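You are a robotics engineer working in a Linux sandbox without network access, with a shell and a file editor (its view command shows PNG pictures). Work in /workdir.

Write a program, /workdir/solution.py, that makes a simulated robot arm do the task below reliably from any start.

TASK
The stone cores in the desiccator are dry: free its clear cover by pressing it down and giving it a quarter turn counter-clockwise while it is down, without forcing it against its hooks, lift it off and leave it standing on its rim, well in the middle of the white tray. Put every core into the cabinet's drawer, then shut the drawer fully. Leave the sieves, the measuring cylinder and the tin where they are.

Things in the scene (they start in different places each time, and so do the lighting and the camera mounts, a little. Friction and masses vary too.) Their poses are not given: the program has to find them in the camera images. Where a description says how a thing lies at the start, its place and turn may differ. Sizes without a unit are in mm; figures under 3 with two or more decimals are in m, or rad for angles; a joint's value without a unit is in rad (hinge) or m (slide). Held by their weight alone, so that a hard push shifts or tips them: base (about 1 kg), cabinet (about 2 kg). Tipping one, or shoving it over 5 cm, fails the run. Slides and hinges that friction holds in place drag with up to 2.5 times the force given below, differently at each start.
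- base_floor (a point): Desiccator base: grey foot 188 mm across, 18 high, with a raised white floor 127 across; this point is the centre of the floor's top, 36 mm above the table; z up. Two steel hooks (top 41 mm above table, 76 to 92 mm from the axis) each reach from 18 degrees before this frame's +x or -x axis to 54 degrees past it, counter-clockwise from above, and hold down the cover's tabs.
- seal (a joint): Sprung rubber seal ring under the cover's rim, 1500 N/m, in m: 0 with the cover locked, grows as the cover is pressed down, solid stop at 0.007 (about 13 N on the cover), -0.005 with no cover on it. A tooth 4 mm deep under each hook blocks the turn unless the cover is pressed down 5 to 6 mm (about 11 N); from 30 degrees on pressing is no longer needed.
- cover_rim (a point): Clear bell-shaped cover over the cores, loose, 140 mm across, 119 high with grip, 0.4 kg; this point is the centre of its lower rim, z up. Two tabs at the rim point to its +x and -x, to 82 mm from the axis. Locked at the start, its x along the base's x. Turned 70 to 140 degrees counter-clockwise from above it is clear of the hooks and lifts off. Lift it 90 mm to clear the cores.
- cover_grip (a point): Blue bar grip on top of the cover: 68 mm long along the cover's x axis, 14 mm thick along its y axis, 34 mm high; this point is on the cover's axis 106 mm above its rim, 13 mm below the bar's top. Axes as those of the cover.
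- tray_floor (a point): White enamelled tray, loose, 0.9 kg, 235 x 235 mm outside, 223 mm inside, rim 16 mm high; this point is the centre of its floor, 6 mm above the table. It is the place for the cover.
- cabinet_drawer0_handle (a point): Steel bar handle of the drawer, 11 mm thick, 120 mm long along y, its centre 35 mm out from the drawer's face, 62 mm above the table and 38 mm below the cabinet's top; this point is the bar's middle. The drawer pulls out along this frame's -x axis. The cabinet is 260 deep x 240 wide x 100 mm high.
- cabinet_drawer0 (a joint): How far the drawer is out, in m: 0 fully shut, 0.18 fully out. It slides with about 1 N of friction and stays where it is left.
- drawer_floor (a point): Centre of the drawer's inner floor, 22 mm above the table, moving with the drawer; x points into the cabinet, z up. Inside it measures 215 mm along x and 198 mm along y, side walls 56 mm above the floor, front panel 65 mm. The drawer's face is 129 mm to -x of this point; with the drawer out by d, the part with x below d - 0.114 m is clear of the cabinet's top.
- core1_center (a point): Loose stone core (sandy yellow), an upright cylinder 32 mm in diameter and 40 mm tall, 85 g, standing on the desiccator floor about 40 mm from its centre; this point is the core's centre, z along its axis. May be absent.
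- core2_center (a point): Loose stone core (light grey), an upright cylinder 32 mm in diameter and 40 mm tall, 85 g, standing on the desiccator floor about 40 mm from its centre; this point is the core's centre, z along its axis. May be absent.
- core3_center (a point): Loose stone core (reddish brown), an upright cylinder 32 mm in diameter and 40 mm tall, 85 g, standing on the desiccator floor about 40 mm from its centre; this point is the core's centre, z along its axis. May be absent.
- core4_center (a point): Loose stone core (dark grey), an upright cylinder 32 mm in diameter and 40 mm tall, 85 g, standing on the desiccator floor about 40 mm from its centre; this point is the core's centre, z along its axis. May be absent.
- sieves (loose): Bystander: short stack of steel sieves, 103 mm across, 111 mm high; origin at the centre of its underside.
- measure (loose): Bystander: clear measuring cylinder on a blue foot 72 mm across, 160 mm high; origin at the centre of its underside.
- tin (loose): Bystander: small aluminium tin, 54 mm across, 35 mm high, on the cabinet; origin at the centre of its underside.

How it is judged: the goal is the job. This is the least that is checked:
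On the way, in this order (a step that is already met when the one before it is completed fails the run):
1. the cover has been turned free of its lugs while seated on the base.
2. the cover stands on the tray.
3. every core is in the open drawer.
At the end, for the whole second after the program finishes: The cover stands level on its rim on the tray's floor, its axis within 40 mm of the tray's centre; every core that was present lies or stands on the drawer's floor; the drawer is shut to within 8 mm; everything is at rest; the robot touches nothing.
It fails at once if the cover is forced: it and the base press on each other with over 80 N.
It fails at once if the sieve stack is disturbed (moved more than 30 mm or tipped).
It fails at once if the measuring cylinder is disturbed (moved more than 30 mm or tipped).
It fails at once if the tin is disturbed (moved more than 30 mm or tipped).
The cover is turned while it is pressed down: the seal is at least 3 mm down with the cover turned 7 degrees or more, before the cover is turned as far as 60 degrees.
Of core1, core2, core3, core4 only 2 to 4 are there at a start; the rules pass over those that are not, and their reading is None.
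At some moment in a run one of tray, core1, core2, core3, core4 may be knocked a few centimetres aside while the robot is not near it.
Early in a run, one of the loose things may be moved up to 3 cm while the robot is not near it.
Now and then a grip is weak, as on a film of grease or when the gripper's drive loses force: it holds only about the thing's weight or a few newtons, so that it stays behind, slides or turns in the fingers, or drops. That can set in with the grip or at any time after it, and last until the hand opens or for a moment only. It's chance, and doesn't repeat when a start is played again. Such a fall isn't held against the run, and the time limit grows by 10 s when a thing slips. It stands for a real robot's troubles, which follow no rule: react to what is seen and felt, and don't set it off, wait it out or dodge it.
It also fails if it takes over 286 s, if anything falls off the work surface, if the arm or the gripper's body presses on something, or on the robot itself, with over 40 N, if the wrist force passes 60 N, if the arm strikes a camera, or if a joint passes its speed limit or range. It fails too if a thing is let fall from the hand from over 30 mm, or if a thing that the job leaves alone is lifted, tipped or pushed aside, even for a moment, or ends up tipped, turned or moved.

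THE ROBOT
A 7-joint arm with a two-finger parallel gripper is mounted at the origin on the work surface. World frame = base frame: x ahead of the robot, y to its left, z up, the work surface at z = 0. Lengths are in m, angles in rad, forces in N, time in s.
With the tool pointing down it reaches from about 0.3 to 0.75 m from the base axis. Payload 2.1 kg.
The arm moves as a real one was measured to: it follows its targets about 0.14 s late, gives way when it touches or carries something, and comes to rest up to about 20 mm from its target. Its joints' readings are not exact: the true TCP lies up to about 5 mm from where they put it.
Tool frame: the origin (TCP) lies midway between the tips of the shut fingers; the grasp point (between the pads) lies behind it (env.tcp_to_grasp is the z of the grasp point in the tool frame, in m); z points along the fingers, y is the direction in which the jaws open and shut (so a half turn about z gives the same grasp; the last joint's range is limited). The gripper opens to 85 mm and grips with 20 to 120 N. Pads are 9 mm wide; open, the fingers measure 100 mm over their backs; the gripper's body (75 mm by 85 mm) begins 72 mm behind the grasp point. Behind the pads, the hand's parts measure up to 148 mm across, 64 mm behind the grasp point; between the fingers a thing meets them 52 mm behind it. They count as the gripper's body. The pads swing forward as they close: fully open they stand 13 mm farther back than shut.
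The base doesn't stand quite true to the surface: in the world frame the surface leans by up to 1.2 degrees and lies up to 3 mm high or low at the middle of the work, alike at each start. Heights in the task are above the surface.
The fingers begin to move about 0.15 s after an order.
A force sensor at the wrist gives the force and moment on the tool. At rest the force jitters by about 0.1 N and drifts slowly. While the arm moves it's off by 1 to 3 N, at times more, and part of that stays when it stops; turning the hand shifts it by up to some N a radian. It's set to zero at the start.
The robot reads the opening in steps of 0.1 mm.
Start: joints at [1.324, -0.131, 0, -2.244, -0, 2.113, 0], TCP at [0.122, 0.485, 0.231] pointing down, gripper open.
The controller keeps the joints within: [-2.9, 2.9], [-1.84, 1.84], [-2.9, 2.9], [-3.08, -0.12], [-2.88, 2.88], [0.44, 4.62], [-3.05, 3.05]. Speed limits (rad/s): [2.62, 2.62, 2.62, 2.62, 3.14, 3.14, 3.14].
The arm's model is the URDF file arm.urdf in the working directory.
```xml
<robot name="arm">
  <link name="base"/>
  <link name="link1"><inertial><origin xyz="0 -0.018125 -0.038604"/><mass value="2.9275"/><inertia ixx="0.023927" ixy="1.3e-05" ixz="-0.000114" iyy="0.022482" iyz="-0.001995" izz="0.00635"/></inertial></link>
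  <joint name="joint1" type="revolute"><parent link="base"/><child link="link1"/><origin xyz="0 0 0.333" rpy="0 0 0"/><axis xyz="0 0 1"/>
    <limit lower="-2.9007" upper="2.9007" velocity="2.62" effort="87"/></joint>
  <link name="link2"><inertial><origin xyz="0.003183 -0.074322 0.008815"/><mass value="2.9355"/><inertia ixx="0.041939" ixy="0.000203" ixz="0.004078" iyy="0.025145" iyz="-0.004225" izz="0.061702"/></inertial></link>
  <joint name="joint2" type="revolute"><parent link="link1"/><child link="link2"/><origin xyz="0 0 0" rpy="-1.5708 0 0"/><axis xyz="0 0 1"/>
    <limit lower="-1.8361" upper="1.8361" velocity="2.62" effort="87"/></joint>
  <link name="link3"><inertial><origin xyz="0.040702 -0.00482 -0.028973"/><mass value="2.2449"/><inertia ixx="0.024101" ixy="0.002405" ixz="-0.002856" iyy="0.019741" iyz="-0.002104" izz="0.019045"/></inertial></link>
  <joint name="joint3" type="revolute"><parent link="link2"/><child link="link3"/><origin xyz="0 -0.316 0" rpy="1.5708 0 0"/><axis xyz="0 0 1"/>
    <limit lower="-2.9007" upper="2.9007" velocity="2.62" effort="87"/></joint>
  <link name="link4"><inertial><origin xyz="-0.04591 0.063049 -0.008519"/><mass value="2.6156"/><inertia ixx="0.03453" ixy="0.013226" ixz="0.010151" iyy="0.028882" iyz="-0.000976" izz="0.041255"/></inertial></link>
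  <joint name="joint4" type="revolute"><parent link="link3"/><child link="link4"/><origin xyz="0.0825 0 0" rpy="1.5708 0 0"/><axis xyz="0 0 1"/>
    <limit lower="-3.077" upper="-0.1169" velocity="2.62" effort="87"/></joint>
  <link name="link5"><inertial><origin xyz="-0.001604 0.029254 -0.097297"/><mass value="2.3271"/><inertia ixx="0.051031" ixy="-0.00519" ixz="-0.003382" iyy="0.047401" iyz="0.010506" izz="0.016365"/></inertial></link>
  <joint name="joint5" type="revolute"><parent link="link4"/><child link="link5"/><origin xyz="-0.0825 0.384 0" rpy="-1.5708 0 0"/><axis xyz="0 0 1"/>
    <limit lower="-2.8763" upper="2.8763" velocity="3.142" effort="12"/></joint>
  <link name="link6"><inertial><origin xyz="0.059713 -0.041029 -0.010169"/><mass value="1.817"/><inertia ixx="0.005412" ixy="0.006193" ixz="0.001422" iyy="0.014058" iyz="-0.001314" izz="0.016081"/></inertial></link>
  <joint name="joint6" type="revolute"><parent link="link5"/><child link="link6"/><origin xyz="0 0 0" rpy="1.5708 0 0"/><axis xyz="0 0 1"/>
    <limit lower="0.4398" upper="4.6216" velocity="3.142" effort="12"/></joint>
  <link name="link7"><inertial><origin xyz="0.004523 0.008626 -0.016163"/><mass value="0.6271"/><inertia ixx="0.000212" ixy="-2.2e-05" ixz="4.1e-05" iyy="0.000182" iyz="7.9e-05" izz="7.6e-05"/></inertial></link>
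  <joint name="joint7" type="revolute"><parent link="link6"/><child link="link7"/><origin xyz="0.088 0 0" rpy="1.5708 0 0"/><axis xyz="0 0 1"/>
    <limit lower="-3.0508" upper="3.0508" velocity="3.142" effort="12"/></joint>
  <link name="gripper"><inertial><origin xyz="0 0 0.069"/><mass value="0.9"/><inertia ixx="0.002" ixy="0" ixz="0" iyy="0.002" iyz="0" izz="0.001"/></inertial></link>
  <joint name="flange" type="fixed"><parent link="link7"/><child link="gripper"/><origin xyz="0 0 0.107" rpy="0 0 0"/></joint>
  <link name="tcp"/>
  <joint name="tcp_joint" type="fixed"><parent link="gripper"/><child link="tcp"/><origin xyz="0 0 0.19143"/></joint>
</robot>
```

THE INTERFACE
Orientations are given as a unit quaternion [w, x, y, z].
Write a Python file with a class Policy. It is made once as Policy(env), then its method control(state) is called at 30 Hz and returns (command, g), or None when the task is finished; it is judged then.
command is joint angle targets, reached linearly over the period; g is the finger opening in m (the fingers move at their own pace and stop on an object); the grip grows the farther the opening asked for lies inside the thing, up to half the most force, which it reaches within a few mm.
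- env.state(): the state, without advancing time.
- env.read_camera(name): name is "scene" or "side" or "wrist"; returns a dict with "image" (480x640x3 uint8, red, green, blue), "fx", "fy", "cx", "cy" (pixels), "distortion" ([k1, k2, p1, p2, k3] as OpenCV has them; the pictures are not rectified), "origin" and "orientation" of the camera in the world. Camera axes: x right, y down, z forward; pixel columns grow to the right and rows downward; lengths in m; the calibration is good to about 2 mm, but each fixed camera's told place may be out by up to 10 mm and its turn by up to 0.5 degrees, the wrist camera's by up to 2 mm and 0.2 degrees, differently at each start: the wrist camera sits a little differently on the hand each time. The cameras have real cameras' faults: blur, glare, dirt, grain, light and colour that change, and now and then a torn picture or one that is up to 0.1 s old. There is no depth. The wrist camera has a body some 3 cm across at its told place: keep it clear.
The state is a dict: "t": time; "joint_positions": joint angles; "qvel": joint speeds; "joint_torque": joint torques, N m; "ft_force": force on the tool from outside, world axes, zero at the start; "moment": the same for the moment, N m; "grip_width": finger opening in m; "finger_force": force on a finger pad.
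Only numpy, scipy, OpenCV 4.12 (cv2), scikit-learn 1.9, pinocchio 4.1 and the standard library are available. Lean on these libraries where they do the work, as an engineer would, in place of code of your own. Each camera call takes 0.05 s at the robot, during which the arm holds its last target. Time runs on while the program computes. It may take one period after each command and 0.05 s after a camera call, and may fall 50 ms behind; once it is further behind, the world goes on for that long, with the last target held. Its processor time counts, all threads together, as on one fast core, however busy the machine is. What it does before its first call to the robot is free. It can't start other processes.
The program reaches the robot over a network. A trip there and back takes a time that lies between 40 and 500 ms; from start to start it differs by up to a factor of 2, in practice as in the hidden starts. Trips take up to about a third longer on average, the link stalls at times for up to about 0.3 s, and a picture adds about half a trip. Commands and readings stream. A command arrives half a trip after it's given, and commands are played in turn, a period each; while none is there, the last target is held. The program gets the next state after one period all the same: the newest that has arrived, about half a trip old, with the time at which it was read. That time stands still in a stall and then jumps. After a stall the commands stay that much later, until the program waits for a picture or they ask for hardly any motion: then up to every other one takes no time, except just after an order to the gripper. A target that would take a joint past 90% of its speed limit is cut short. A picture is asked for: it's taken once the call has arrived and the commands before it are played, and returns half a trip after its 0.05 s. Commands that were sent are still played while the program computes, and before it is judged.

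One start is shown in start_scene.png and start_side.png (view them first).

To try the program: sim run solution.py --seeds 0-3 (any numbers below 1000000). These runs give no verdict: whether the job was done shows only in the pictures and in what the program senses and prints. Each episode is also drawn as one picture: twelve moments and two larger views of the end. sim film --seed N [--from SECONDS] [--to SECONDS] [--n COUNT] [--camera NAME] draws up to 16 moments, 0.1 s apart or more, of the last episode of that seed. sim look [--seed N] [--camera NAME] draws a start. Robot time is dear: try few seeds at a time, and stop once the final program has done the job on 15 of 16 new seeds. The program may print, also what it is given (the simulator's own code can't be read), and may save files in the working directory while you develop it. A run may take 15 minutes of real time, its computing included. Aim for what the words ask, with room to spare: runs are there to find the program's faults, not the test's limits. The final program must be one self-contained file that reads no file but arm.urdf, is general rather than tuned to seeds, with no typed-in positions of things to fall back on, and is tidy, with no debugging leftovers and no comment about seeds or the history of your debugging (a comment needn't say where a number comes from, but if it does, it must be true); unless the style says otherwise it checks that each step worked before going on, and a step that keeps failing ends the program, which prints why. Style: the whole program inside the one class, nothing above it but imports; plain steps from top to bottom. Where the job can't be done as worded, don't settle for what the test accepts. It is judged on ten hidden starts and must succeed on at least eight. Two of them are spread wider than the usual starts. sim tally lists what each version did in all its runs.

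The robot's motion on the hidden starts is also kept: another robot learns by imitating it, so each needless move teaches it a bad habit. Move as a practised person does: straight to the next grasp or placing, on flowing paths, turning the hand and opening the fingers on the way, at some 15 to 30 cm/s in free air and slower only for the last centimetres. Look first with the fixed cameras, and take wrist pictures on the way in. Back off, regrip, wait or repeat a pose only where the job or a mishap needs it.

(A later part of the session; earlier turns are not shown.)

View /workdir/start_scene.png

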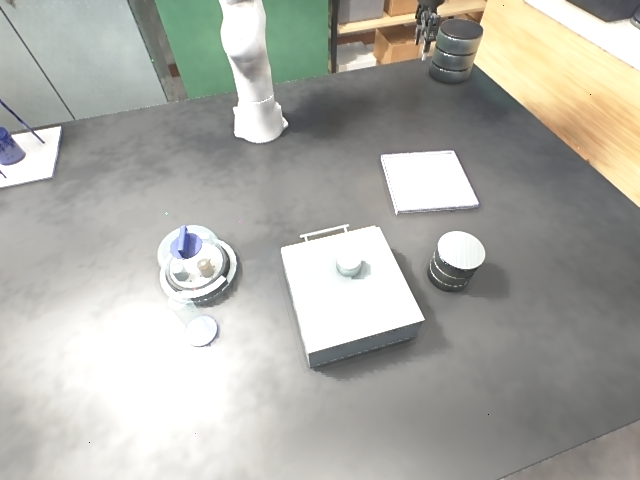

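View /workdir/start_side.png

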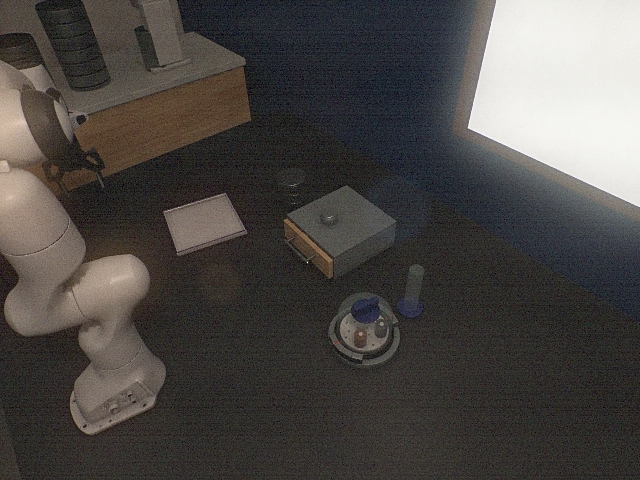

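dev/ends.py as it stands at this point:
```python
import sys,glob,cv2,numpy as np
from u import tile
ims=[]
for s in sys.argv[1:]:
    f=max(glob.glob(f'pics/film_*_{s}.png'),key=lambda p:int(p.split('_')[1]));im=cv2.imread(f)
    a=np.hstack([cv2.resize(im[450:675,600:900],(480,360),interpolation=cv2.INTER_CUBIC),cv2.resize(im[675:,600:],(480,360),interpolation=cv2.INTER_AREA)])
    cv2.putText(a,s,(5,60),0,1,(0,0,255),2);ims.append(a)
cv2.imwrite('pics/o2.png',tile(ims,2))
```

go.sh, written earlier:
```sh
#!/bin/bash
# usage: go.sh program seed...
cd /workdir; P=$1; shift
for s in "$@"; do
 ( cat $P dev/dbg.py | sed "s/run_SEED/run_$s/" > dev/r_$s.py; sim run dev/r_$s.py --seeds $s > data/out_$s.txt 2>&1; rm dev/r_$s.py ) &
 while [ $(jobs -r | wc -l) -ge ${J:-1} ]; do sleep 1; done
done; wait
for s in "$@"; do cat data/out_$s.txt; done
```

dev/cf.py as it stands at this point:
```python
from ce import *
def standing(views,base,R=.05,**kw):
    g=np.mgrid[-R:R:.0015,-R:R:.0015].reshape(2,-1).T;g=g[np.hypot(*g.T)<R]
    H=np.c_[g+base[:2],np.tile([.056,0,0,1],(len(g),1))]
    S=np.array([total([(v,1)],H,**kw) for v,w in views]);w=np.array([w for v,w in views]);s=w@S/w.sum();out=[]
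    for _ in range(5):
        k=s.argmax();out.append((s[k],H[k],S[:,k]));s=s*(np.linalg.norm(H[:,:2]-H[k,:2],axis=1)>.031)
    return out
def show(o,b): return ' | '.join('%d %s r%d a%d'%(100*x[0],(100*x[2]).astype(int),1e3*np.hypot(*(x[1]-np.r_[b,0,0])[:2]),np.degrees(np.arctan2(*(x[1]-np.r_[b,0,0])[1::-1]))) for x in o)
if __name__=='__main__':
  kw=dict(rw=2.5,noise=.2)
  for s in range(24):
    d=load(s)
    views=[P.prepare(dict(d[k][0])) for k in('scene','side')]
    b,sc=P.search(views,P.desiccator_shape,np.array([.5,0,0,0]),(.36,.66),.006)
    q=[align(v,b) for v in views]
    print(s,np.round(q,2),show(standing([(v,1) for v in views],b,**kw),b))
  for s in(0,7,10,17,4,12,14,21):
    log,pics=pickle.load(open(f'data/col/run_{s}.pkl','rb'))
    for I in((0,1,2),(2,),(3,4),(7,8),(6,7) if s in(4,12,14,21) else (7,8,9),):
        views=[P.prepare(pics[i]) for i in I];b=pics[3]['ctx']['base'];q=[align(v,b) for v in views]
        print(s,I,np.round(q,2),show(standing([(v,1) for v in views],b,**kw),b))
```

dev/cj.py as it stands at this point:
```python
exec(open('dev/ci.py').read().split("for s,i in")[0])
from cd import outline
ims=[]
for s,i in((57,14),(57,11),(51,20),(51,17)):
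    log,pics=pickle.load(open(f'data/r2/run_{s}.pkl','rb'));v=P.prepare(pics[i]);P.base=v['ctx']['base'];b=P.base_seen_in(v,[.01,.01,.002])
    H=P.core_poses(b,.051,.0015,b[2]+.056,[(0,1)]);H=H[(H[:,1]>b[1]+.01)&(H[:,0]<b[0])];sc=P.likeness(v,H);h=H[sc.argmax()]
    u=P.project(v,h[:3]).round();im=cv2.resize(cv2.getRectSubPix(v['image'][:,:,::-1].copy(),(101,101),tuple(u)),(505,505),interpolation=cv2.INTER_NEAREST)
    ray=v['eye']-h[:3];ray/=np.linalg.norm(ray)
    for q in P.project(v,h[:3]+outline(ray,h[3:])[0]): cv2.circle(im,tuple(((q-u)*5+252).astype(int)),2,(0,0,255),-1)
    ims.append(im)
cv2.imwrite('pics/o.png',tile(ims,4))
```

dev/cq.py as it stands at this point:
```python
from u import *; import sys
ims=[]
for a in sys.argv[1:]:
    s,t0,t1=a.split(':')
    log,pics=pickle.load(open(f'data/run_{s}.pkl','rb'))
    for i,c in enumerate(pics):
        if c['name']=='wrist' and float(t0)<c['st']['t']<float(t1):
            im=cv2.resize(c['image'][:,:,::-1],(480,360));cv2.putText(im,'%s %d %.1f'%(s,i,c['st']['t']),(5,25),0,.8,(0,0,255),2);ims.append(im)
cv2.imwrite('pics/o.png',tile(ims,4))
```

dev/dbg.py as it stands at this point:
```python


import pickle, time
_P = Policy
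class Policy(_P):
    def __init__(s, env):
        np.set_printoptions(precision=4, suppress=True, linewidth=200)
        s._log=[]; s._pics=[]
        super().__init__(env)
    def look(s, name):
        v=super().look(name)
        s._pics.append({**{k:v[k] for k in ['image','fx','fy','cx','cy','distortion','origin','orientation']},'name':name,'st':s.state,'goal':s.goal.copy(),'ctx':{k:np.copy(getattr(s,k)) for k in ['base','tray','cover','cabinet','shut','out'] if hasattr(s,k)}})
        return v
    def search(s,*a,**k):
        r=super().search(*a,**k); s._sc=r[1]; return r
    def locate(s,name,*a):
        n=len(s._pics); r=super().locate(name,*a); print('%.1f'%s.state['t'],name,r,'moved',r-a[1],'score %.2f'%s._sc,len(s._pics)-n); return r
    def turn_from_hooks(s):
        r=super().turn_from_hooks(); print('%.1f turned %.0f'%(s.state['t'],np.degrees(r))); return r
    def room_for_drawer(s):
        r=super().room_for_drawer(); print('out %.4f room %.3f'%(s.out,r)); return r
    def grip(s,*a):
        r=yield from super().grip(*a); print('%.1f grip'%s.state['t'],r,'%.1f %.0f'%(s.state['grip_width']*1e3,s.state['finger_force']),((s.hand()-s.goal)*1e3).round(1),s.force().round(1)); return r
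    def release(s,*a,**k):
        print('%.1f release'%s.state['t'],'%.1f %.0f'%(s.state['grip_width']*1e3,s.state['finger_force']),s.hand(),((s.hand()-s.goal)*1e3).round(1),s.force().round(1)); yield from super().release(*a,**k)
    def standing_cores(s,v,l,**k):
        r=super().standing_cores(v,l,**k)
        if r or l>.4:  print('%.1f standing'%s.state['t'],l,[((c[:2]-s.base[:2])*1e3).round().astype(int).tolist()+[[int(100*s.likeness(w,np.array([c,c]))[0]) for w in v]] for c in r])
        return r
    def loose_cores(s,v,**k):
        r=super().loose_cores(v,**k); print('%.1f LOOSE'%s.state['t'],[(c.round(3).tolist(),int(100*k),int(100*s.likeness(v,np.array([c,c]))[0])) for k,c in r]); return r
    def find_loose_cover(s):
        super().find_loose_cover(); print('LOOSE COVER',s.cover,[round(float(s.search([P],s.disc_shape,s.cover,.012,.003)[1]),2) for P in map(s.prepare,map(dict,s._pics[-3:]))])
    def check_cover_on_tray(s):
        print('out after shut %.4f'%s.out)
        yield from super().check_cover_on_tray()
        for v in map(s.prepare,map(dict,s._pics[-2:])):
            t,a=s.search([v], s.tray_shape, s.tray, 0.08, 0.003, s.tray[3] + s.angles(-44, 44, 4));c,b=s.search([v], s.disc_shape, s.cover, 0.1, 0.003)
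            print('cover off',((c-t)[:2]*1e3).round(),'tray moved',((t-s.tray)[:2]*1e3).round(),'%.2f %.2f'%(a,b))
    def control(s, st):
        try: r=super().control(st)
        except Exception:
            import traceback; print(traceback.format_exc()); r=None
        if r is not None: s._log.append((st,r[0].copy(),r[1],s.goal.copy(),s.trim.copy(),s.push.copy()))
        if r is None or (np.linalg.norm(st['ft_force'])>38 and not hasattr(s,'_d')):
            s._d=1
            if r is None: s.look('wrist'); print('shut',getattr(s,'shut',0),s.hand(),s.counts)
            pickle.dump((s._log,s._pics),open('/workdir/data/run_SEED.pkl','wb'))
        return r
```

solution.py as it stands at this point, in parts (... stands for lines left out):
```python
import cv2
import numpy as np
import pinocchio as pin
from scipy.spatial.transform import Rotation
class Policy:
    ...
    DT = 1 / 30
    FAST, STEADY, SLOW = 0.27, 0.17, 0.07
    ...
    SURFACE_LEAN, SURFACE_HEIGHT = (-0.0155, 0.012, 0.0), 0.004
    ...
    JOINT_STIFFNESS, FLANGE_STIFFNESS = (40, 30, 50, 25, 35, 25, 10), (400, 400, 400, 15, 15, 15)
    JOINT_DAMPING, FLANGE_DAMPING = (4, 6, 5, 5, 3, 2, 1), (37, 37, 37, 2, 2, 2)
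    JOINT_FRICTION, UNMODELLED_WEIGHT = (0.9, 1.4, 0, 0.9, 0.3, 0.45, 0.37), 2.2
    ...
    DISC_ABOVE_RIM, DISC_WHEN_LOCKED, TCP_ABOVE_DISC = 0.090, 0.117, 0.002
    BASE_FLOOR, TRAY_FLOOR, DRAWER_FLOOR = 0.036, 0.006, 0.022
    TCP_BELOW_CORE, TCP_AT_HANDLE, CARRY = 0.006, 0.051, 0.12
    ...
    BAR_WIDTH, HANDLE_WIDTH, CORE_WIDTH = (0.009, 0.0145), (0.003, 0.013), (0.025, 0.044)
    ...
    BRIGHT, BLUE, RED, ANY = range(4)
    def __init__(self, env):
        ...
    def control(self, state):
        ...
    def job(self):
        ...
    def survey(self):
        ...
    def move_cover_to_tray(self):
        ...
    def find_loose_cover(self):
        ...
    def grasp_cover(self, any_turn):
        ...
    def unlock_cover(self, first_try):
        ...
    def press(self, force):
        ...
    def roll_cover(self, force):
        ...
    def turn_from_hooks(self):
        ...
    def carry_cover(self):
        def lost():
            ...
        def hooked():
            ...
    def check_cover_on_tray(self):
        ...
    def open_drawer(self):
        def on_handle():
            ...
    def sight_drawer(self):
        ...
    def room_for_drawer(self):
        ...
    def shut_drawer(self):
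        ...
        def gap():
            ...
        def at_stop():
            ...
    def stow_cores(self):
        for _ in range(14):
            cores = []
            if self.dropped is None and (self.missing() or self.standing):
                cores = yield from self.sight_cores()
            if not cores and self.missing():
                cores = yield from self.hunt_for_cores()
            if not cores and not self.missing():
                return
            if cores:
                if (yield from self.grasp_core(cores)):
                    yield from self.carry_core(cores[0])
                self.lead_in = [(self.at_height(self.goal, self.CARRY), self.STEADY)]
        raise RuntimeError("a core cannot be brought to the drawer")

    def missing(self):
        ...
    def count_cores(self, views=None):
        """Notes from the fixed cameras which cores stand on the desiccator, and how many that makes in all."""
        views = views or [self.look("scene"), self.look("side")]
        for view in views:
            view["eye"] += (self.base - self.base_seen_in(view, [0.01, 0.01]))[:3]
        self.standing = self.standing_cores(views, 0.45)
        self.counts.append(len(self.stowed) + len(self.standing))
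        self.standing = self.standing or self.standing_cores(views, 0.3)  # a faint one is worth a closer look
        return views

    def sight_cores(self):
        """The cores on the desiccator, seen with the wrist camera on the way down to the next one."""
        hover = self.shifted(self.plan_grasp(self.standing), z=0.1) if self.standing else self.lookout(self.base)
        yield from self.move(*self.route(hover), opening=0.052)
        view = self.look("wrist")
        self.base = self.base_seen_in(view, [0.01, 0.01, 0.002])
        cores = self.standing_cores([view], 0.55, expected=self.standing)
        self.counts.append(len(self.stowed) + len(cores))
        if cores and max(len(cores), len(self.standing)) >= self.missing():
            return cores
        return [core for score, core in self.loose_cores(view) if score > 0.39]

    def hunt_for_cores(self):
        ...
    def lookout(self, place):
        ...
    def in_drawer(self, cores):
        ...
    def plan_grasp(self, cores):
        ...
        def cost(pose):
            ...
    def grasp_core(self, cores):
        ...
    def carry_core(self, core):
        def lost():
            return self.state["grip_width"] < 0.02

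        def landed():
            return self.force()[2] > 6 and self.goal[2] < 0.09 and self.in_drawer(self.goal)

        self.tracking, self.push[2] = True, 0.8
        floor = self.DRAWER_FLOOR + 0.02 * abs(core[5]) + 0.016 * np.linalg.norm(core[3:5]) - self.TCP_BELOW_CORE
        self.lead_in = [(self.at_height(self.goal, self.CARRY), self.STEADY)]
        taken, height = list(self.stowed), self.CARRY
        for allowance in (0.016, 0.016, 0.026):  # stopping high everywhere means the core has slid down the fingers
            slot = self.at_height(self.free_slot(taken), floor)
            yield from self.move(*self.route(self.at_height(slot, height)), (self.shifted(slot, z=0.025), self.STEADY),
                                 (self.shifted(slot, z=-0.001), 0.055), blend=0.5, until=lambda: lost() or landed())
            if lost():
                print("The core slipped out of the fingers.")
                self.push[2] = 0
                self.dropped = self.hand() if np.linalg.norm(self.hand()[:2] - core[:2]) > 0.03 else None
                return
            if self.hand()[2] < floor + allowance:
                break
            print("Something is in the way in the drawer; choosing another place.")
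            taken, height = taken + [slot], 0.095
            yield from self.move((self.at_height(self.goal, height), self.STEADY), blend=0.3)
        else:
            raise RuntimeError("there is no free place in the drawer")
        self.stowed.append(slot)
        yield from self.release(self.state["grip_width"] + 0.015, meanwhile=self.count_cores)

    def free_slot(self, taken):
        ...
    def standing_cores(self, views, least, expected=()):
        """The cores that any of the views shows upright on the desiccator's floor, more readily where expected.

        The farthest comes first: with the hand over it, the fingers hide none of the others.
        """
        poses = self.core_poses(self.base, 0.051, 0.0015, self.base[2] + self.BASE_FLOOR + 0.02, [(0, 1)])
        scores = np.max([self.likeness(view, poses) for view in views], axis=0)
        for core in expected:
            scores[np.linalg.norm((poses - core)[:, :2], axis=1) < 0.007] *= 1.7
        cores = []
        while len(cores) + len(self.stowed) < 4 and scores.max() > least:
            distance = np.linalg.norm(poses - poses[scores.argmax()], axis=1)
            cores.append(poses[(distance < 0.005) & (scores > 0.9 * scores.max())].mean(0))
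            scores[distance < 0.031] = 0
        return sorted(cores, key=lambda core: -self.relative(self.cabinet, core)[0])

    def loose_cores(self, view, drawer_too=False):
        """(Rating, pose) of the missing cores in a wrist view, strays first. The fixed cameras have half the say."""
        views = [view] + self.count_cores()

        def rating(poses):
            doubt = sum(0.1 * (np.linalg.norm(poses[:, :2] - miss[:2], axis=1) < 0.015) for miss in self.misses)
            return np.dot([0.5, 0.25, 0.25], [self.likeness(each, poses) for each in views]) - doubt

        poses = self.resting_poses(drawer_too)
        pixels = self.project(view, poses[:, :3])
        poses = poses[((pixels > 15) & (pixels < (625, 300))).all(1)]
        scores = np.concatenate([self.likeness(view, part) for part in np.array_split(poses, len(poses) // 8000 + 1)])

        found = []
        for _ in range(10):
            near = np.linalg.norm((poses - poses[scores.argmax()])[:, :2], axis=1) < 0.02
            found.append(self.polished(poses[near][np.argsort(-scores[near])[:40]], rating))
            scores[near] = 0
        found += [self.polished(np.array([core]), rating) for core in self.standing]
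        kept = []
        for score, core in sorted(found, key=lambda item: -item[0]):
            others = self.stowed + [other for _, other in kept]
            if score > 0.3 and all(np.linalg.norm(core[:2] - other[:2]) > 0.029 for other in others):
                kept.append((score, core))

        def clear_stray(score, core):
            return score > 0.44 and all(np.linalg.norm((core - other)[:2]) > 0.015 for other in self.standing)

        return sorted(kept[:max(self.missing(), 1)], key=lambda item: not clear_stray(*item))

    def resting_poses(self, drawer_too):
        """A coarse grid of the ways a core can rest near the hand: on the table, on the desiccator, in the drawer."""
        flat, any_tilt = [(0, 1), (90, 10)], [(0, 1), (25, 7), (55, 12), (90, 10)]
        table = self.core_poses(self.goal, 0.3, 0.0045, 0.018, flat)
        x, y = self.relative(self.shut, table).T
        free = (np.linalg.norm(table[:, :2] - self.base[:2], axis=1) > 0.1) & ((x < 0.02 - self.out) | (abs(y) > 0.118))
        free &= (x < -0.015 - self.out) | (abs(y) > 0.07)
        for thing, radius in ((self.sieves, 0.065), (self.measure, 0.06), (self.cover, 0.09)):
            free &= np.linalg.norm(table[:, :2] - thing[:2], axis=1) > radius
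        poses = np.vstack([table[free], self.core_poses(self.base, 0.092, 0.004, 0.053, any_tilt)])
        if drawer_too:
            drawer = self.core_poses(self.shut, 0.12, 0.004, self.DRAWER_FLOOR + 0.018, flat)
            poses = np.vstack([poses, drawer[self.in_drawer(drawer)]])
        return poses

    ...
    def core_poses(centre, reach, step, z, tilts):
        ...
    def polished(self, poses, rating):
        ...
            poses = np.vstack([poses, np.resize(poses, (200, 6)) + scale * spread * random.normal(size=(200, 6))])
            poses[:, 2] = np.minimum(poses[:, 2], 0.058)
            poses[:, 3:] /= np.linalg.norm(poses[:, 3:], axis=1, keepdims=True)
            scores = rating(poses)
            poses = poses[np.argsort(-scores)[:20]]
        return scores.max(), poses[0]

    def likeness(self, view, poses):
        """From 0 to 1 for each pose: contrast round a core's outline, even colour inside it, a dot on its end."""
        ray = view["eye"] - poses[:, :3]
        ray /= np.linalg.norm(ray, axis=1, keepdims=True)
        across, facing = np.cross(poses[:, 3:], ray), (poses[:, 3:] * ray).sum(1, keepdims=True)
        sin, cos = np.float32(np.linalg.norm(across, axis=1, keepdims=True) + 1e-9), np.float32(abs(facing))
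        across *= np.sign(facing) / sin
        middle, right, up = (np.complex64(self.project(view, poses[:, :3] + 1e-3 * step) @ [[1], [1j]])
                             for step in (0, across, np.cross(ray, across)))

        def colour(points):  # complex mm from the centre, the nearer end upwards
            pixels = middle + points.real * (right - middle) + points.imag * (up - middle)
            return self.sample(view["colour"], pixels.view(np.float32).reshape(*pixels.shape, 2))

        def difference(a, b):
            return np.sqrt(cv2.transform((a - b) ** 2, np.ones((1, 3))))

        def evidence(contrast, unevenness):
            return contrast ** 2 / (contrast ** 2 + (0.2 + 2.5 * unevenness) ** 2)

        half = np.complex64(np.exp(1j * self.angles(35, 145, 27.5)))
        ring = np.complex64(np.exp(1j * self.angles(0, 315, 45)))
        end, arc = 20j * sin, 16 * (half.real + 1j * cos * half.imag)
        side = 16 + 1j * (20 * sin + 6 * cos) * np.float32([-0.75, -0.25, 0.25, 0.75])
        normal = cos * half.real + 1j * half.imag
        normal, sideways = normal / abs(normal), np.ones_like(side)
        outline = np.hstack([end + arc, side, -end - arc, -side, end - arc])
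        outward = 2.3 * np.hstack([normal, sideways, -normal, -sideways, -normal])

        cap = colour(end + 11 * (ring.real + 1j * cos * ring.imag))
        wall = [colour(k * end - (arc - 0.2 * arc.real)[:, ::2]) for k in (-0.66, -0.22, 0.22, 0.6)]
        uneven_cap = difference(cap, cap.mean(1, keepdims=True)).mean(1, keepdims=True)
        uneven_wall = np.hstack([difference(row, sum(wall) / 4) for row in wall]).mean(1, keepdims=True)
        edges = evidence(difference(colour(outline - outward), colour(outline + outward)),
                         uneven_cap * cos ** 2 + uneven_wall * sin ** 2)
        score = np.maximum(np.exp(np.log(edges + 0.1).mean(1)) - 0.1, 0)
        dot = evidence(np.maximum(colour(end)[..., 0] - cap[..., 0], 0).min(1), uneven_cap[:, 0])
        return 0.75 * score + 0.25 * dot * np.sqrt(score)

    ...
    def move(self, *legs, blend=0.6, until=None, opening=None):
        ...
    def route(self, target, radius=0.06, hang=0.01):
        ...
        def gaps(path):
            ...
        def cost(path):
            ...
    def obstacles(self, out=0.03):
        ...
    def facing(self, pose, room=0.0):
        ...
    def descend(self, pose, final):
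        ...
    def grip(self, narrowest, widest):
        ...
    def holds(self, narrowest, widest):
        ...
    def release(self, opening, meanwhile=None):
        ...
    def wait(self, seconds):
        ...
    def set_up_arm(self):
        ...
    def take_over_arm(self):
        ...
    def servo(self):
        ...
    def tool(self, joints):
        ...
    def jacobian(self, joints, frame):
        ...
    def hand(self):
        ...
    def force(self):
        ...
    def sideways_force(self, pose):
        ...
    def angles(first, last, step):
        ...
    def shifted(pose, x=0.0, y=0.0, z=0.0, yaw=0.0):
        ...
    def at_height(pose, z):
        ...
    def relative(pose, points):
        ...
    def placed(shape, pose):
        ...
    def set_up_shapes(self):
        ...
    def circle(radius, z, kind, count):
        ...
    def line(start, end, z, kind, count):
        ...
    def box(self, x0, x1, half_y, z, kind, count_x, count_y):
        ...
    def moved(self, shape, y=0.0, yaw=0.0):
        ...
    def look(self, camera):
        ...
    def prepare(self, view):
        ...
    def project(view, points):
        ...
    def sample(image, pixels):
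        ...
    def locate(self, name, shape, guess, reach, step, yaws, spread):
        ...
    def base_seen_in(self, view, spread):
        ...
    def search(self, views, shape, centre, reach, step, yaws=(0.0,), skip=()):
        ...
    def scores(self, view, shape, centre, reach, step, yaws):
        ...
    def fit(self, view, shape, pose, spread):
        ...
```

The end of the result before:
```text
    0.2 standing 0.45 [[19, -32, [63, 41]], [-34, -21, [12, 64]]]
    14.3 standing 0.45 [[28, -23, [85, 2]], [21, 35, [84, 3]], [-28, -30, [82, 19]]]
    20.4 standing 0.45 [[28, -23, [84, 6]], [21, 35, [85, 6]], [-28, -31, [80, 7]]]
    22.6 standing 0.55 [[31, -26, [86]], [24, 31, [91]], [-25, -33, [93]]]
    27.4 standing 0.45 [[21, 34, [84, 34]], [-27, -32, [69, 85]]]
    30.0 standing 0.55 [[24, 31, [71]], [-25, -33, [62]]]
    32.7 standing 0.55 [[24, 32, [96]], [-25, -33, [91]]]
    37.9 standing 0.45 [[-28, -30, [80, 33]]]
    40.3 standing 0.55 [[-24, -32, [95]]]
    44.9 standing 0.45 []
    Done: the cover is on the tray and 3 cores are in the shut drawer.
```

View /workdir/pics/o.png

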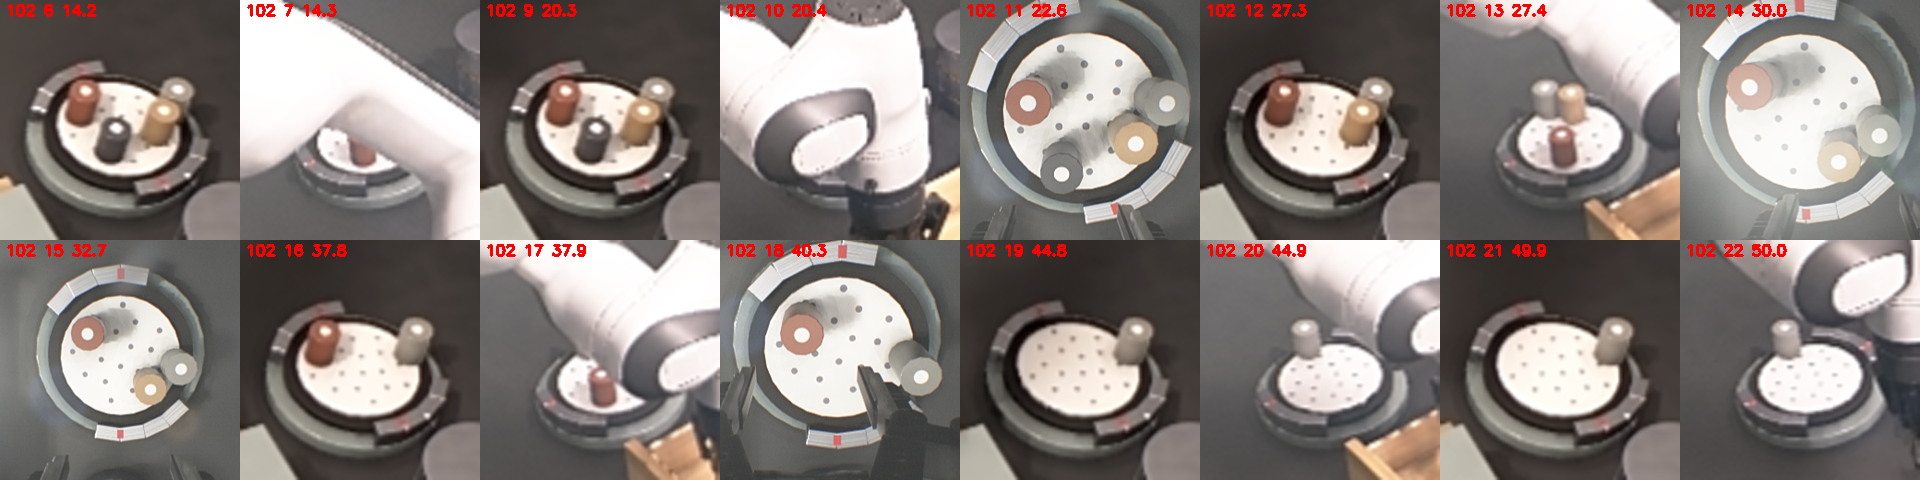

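```bash
cd /workdir && cat > dev/ck.py <<'E'
exec(open('dev/ci.py').read().split("P=mk")[0])
import glob,time,ce
P=mk([]);ims=[]
def test(f,J,label):
    log,pics=pickle.load(open(f,'rb'))
    if J is None:
        fx=[i for i,p in enumerate(pics) if p['name']=='scene' and p['goal'][2]<.06];J=(fx[-1],fx[-1]+1)
    c=pics[J[0]]['ctx']
    for k in c: setattr(P,k,c[k])
    P.out=float(P.out);P.base[3]=0;P.stowed=[];P.counts=[];P.sieves=P.measure=np.zeros(4)
    sv=[P.prepare(dict(p)) for p in pics[:2]];tk=[(P.base,.13),(P.shifted(P.cabinet,x=.12),.16)];m=np.array([.5,0,0,0])
    P.sieves=P.search(sv,P.sieves_shape,m,(.36,.66),.006,skip=tk)[0];P.measure=P.search(sv,P.measure_shape,m,(.36,.66),.006,skip=tk)[0]
    V=P.count_cores([P.prepare(dict(pics[j])) for j in J]);P.goal=P.base
    H=P.resting_poses(False);H=H[np.linalg.norm(H[:,:2]-P.base[:2],axis=1)<.17];out=[]
    t=time.time()
    for v in V:
        sc=np.concatenate([P.likeness(v,p) for p in np.array_split(H,len(H)//8000+1)]);r=[]
        for _ in range(4):
            h=H[sc.argmax()];r.append((sc.max(),h));sc[np.linalg.norm(H[:,:2]-h[:2],axis=1)<.035]=0
        out.append(' '.join('%d(r%d)'%(100*a,1e3*np.linalg.norm(h[:2]-P.base[:2])) for a,h in r))
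    print(label,f,len(H),'%.2f'%(time.time()-t),' | '.join(out))
test('data/r3/run_102.pkl',None,'1')
test('data/col/run_7.pkl',(26,27),'1')
for s,n in((4,2),(12,4),(14,4),(21,4)):
    k=len(pickle.load(open(f'data/col/run_{s}.pkl','rb'))[1]);test(f'data/col/run_{s}.pkl',(k-3,k-2),str(n))
for f in sorted(glob.glob('data/r[12]/*.pkl'))+['data/run_%d.pkl'%s for s in(3,36,37,38)]: test(f,None,'0')
E
python dev/ck.py
```

```text
1 data/r3/run_102.pkl 79797 0.57 69(r60) 29(r82) 27(r129) 26(r46) | 80(r102) 78(r60) 37(r118) 36(r147)
1 data/col/run_7.pkl 79423 0.57 55(r68) 36(r86) 32(r115) 29(r22) | 48(r76) 33(r110) 30(r71) 29(r91)
2 data/col/run_4.pkl 81832 0.41 64(r73) 46(r52) 25(r56) 24(r88) | 59(r75) 39(r48) 26(r62) 25(r74)
4 data/col/run_12.pkl 81832 0.41 71(r75) 55(r143) 45(r144) 44(r162) | 77(r149) 63(r55) 49(r168) 41(r146)
4 data/col/run_14.pkl 81832 0.43 62(r41) 42(r133) 32(r39) 30(r117) | 68(r41) 44(r137) 30(r88) 28(r28)
4 data/col/run_21.pkl 81106 0.53 64(r76) 38(r114) 31(r60) 27(r151) | 50(r71) 38(r140) 37(r110) 34(r105)
0 data/r1/run_0.pkl 81832 0.45 25(r100) 24(r60) 22(r90) 22(r59) | 36(r117) 33(r163) 32(r52) 31(r36)
0 data/r1/run_10.pkl 81546 0.48 31(r80) 28(r76) 27(r112) 27(r72) | 27(r48) 26(r60) 22(r83) 19(r89)
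0 data/r1/run_14.pkl 81832 0.47 26(r86) 26(r69) 23(r88) 23(r78) | 34(r91) 33(r80) 26(r26) 25(r59)
0 data/r1/run_7.pkl 79368 0.45 38(r86) 31(r115) 28(r63) 27(r112) | 28(r89) 27(r91) 26(r88) 22(r66)
0 data/r2/run_50.pkl 81832 0.52 29(r82) 26(r56) 24(r48) 22(r52) | 29(r65) 28(r48) 28(r108) 28(r158)
0 data/r2/run_51.pkl 78048 0.65 32(r87) 31(r121) 25(r167) 24(r84) | 25(r69) 24(r61) 24(r29) 23(r52)
0 data/r2/run_52.pkl 77311 0.47 31(r89) 30(r145) 25(r54) 24(r111) | 35(r80) 33(r87) 31(r84) 27(r72)
0 data/r2/run_53.pkl 81832 0.46 32(r88) 26(r102) 26(r68) 24(r84) | 36(r80) 34(r91) 30(r66) 30(r87)
0 data/r2/run_54.pkl 81832 0.48 29(r87) 27(r52) 27(r85) 23(r56) | 26(r80) 25(r88) 24(r89) 24(r65)
0 data/r2/run_55.pkl 81832 0.45 36(r153) 30(r36) 27(r57) 26(r70) | 30(r88) 28(r36) 28(r62) 27(r44)
0 data/r2/run_56.pkl 80732 0.43 29(r77) 27(r80) 19(r88) 18(r73) | 37(r59) 34(r84) 34(r148) 29(r42)
0 data/r2/run_57.pkl 81106 0.50 31(r83) 28(r73) 27(r76) 25(r91) | 40(r82) 37(r102) 34(r145) 33(r91)
0 data/run_3.pkl 81832 0.47 29(r85) 26(r69) 25(r89) 25(r76) | 31(r78) 30(r80) 26(r28) 26(r66)
0 data/run_36.pkl 81832 0.45 25(r56) 23(r51) 22(r44) 21(r91) | 30(r56) 27(r88) 22(r78) 20(r51)
Traceback (most recent call last):
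  File "/workdir/dev/ck.py", line 26, in <module>
    for f in sorted(glob.glob('data/r[12]/*.pkl'))+['data/run_%d.pkl'%s for s in(3,36,37,38)]: test(f,None,'0')
                                                                                               ~~~~^^^^^^^^^^^^
  File "/workdir/dev/ck.py", line 7, in test
    fx=[i for i,p in enumerate(pics) if p['name']=='scene' and p['goal'][2]<.06];J=(fx[-1],fx[-1]+1)
                                                                                    ~~^^^^
IndexError: list index out of range
```

```bash
cd /workdir && cat > dev/cl.py <<'E'
exec(open('dev/ci.py').read().split("P=mk")[0])
import glob,time
P=mk([])
N={102:4,0:4,7:4,10:3,14:4,50:4,51:4,52:2,53:3,54:4,55:3,56:2,57:2,3:4,36:2,38:3,31:3,32:2,34:2,17:2,4:2,12:4,21:4}
for s,n in N.items():
    f=[p for p in(f'data/r3/run_{s}.pkl',f'data/r2/run_{s}.pkl',f'data/r1/run_{s}.pkl',f'data/run_{s}.pkl') if glob.glob(p)][0]
    log,pics=pickle.load(open(f,'rb'));c=pics[3]['ctx'];P.cabinet=c['cabinet'];P.base=np.r_[c['cover'][:2],0,0];P.stowed=[];P.counts=[]
    V=P.count_cores([P.prepare(dict(p)) for p in pics[:2]]);a=P.counts[-1]
    V=P.count_cores([P.prepare(dict(p)) for p in pics[:3]]);b=P.counts[-1]
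    r=P.standing_cores(V,.2)
    print(s,n,a,b,sorted([int(100*max(P.likeness(v,np.array([c,c]))[0] for v in V)) for c in r])[::-1])
E
python dev/cl.py
```

```text
102 4 2 3 [64, 63, 55, 41]
0 4 2 2 [74, 59, 26, 22]
7 4 4 4 [66, 64, 58, 58]
10 3 1 1 [67, 40, 32, 26]
14 4 4 4 [65, 63, 63, 57]
50 4 2 3 [61, 49, 44, 32]
51 4 3 3 [64, 59, 54, 32]
52 2 2 2 [66, 44, 43, 31]
53 3 2 2 [73, 54, 34, 31]
54 4 3 3 [64, 58, 58, 21]
55 3 3 3 [64, 61, 48, 24]
56 2 1 1 [50, 25, 25, 20]
57 2 0 0 [40, 36, 28, 26]
3 4 4 4 [62, 59, 59, 56]
36 2 1 1 [50, 28, 25, 19]
38 3 3 3 [65, 62, 52, 27]
31 3 2 2 [61, 47, 41, 30]
32 2 2 2 [60, 58, 34, 27]
34 2 2 2 [54, 53, 32, 25]
17 2 0 0 [43, 27, 25, 24]
4 2 1 1 [58, 38, 30, 26]
12 4 3 4 [57, 55, 54, 45]
21 4 3 3 [59, 58, 45, 38]
```

```bash
cd /workdir && python - <<'E'
s=open('solution.py').read()
def rep(a,b):
    global s
    assert s.count(a)==1,(a,s.count(a)); s=s.replace(a,b)
rep('''            cores = []
            if self.dropped is None and (self.missing() or self.standing):
                cores = yield from self.sight_cores()
            if not cores and self.missing():
                cores = yield from self.hunt_for_cores()
            if not cores and not self.missing():
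                return
''','''            place = self.base if self.missing() or self.standing else self.leftover()
            if place is None:
                return
            cores = (yield from self.sight_cores(place)) if self.dropped is None else []
            if not cores and not self.missing():
                return
            cores = cores or (yield from self.hunt_for_cores())
''')
rep('''        views = views or [self.look("scene"), self.look("side")]
        for view in views:
''','''        views = self.fixed_views = views or [self.look("scene"), self.look("side")]
        for view in views:
''')
rep('''    def sight_cores(self):
        """The cores on the desiccator, seen with the wrist camera on the way down to the next one."""
        hover = self.shifted(self.plan_grasp(self.standing), z=0.1) if self.standing else self.lookout(self.base)
''','''    def leftover(self):
        """Where the fixed cameras show what may be a core that was knocked over before it was counted, or None."""
        if len(self.stowed) < 4:
            poses = self.resting_poses(self.base, 0.17)
            scores = np.max([self.likeness_in_parts(view, poses) for view in self.fixed_views], axis=0)
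            if scores.max() > 0.43:
                return poses[scores.argmax()]
        return None

    def sight_cores(self, place):
        """The cores about the desiccator, seen with the wrist camera on the way down to the next one."""
        hover = self.shifted(self.plan_grasp(self.standing), z=0.1) if self.standing else self.lookout(place)
''')
rep("        if cores and max(len(cores), len(self.standing)) >= self.missing():","        if cores and self.standing and max(len(cores), len(self.standing)) >= self.missing():")
rep("poses = self.resting_poses(drawer_too)","poses = self.resting_poses(self.goal, 0.3, drawer_too)")
rep("scores = np.concatenate([self.likeness(view, part) for part in np.array_split(poses, len(poses) // 8000 + 1)])","scores = self.likeness_in_parts(view, poses)")
rep("def resting_poses(self, drawer_too):","def resting_poses(self, centre, reach, drawer_too=False):")
rep("a core can rest near the hand: on the table, on the desiccator, in the drawer.","a core can rest: on the table around centre, on the desiccator, in the drawer.")
rep("self.core_poses(self.goal, 0.3, 0.0045,","self.core_poses(centre, reach, 0.0045,")
rep('''                kept.append((score, core))
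''','''                kept.append((score, core))
        self.counts.append(min(len(self.stowed) + sum(score > 0.5 for score, _ in kept), 4))
''')
rep('''    def likeness(self''','''    def likeness_in_parts(self, view, poses):
        return np.concatenate([self.likeness(view, part) for part in np.array_split(poses, len(poses) // 8000 + 1)])

    def likeness(self''')
open('solution.py','w').write(s)
d=open('dev/dbg.py').read()
d=d.replace("    def control(s, st):","""    def leftover(s):
        r=super().leftover(); print('LEFTOVER',r); return r
    def control(s, st):""")
open('dev/dbg.py','w').write(d)
E
awk 'length>120' solution.py; J=2 dev/go.sh solution.py 102 | grep -v -E "peaks|printed|1 run" | tail -32; python dev/ends.py 102;  sim tally | tail -2
```

View /workdir/pics/o2.png

```text
    14.2 standing 0.45 [[24, 31, [78, 4]], [24, -27, [87, 3]], [-33, -27, [74, 10]]]
    16.7 handle [ 0.5583  0.0333 -0.0006  0.059 ] moved [ 0.0042  0.0075 -0.0006 -0.0109] score 0.67 1
    out 0.0069 room 0.256
    18.4 grip True 6.7 60 [ 0.4  0.  -0.4 -5.5] [-0.5  0.   2.3]
    19.9 release 6.7 60 [0.429  0.0259 0.0507 1.626 ] [-1.5  0.1  0.2 -3.7] [ 1.6  0.7 -0.4]
    20.3 standing 0.45 [[24, 31, [78, 7]], [24, -27, [87, 6]], [-34, -27, [72, 2]]]
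    22.7 standing 0.55 [[27, 28, [89]], [26, -30, [76]], [-29, -30, [93]]]
    24.3 grip True 29.1 60 [0.  0.5 0.2 5.3] [-0.3 -0.   2.2]
    27.4 release 29.1 59 [ 0.5726 -0.0072  0.034   0.0603] [ 0.3  0.8 -1.   1.3] [-0.4  0.3 -0.7]
    27.8 standing 0.45 [[24, -28, [88, 58]], [-33, -27, [78, 27]]]
    30.2 standing 0.55 [[27, -29, [84]], [-28, -29, [98]]]
    31.7 grip True 29.2 60 [ 1.3 -0.6 -0.  -1.5] [-0.3 -0.1  2. ]
    34.5 release 29.2 59 [0.5229 0.0185 0.0338 0.0643] [ 0.7  1.4 -1.2  5.3] [-0.1  0.  -0.9]
    34.8 standing 0.45 [[-33, -27, [74, 18]]]
    37.1 standing 0.55 [[-28, -29, [71]]]
    38.7 grip True 29.2 60 [ 0.9 -0.5 -0.3  3.2] [-0.8 -0.5  6.3]
    41.4 release 29.2 60 [0.5649 0.0484 0.0328 0.0634] [-4.1  0.4 -2.2  4.4] [-3.   0.4  6.9]
    41.9 standing 0.45 []
    LEFTOVER [0.5264 0.387  0.053  0.2635 0.3304 0.9063]
    44.8 standing 0.55 []
    45.0 standing 0.45 []
    45.0 LOOSE [([0.532, 0.385, 0.054, 0.042, 0.311, 0.949], 59, 59)]
    47.6 grip True 28.8 59 [ 0.9  0.4 -0.8 27.1] [-1.3  0.7  3.5]
    50.3 release 28.8 60 [0.5203 0.0733 0.0396 0.0556] [ 1.4  0.2  0.5 -3.4] [-1.8 -0.5  6.4]
    50.8 standing 0.45 []
    LEFTOVER None
    out after shut 0.0007
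    cover off [11. -3.] tray moved [-9. -3.] 0.94 0.82
    cover off [-4. -6.] tray moved [  6. -12.] 0.96 0.85
    Done: the cover is on the tray and 4 cores are in the shut drawer.
    shut [ 0.5652  0.0337 -0.0006  0.059 ] [0.5094 0.0303 0.1102 0.0604] [2, 2, 2, 3, 3, 3, 3, 3, 3, 3, 3, 3, 3, np.int64(4), 4]
seed 102 drawn, picture: /workdir/pics/film_131_102.png
version 100, dev/r_102.py: 1 runs, on seeds 102; peak wrist force 17 N, highest fall 0 mm, largest shift of a thing to be left alone 0 mm
The program as it stands hasn't run.
```

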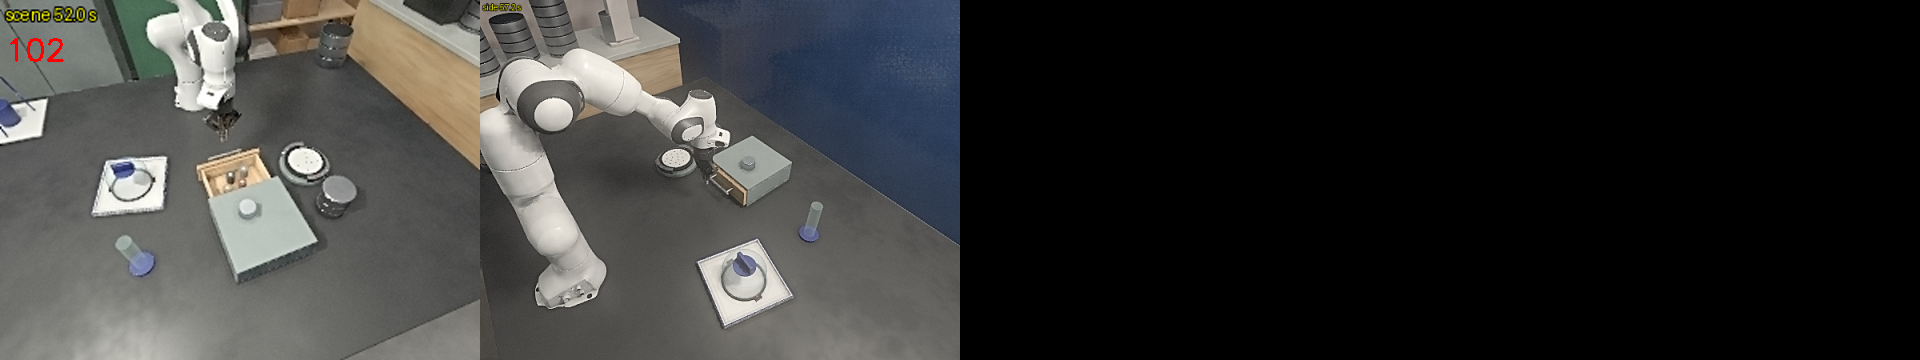

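```bash
cd /workdir && python - <<'E'
s=open('solution.py').read()
def rep(a,b):
    global s
    assert s.count(a)==1,(a,s.count(a)); s=s.replace(a,b)
rep('''        self.counts.append(min(len(self.stowed) + sum(score > 0.5 for score, _ in kept), 4))
''','''        certain = [core for score, core in kept if score > 0.5 and not self.in_drawer(core)]
        self.counts.append(min(len(self.stowed) + len(certain), 4))
''')
rep('''        self.tracking, self.push[2] = True, 0.8
''','''        self.counts += 2 * [len(self.stowed) + 1]  # a core in the hand is no misreading
        self.tracking, self.push[2] = True, 0.8
''')
open('solution.py','w').write(s)
E
md5sum solution.py; for s in $(seq 108 115); do (sim run solution.py --seeds $s > data/fin_$s.txt 2>&1) & while [ $(jobs -r | wc -l) -ge 4 ]; do sleep 1; done; done; wait; for s in $(seq 108 115); do cat data/fin_$s.txt; done | grep -v -E "1 run|printed|drawn|peaks"; python dev/ends.py $(seq 108 115); sim tally | tail -1
```

View /workdir/pics/o2.png

```text
4f2238be5c2531ad36e924e2a1b033fa  solution.py
seed 108: ran (48.37 s, 0.43 s of it while the program computed)
    Done: the cover is on the tray and 3 cores are in the shut drawer.
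seed 109: ran (47.86 s, 0.53 s of it while the program computed)
    Done: the cover is on the tray and 2 cores are in the shut drawer.
seed 110: ran (43.65 s, 0.71 s of it while the program computed)
    Done: the cover is on the tray and 2 cores are in the shut drawer.
seed 111: ran (44.47 s, 0.62 s of it while the program computed)
    Done: the cover is on the tray and 2 cores are in the shut drawer.
seed 112: ran (60.02 s, 0.1 s of it while the program computed)
    Done: the cover is on the tray and 4 cores are in the shut drawer.
seed 113: ran (50.42 s, 0.51 s of it while the program computed)
    Done: the cover is on the tray and 3 cores are in the shut drawer.
seed 114: ran (44.62 s, 0.51 s of it while the program computed)
    Done: the cover is on the tray and 2 cores are in the shut drawer.
seed 115: ran (54.03 s, 0.85 s of it while the program computed)
    Done: the cover is on the tray and 3 cores are in the shut drawer.
version 101, solution.py as it stands: 8 runs, on seeds 108-115; peak wrist force 22 N, highest fall 0 mm, largest shift of a thing to be left alone 0 mm
```

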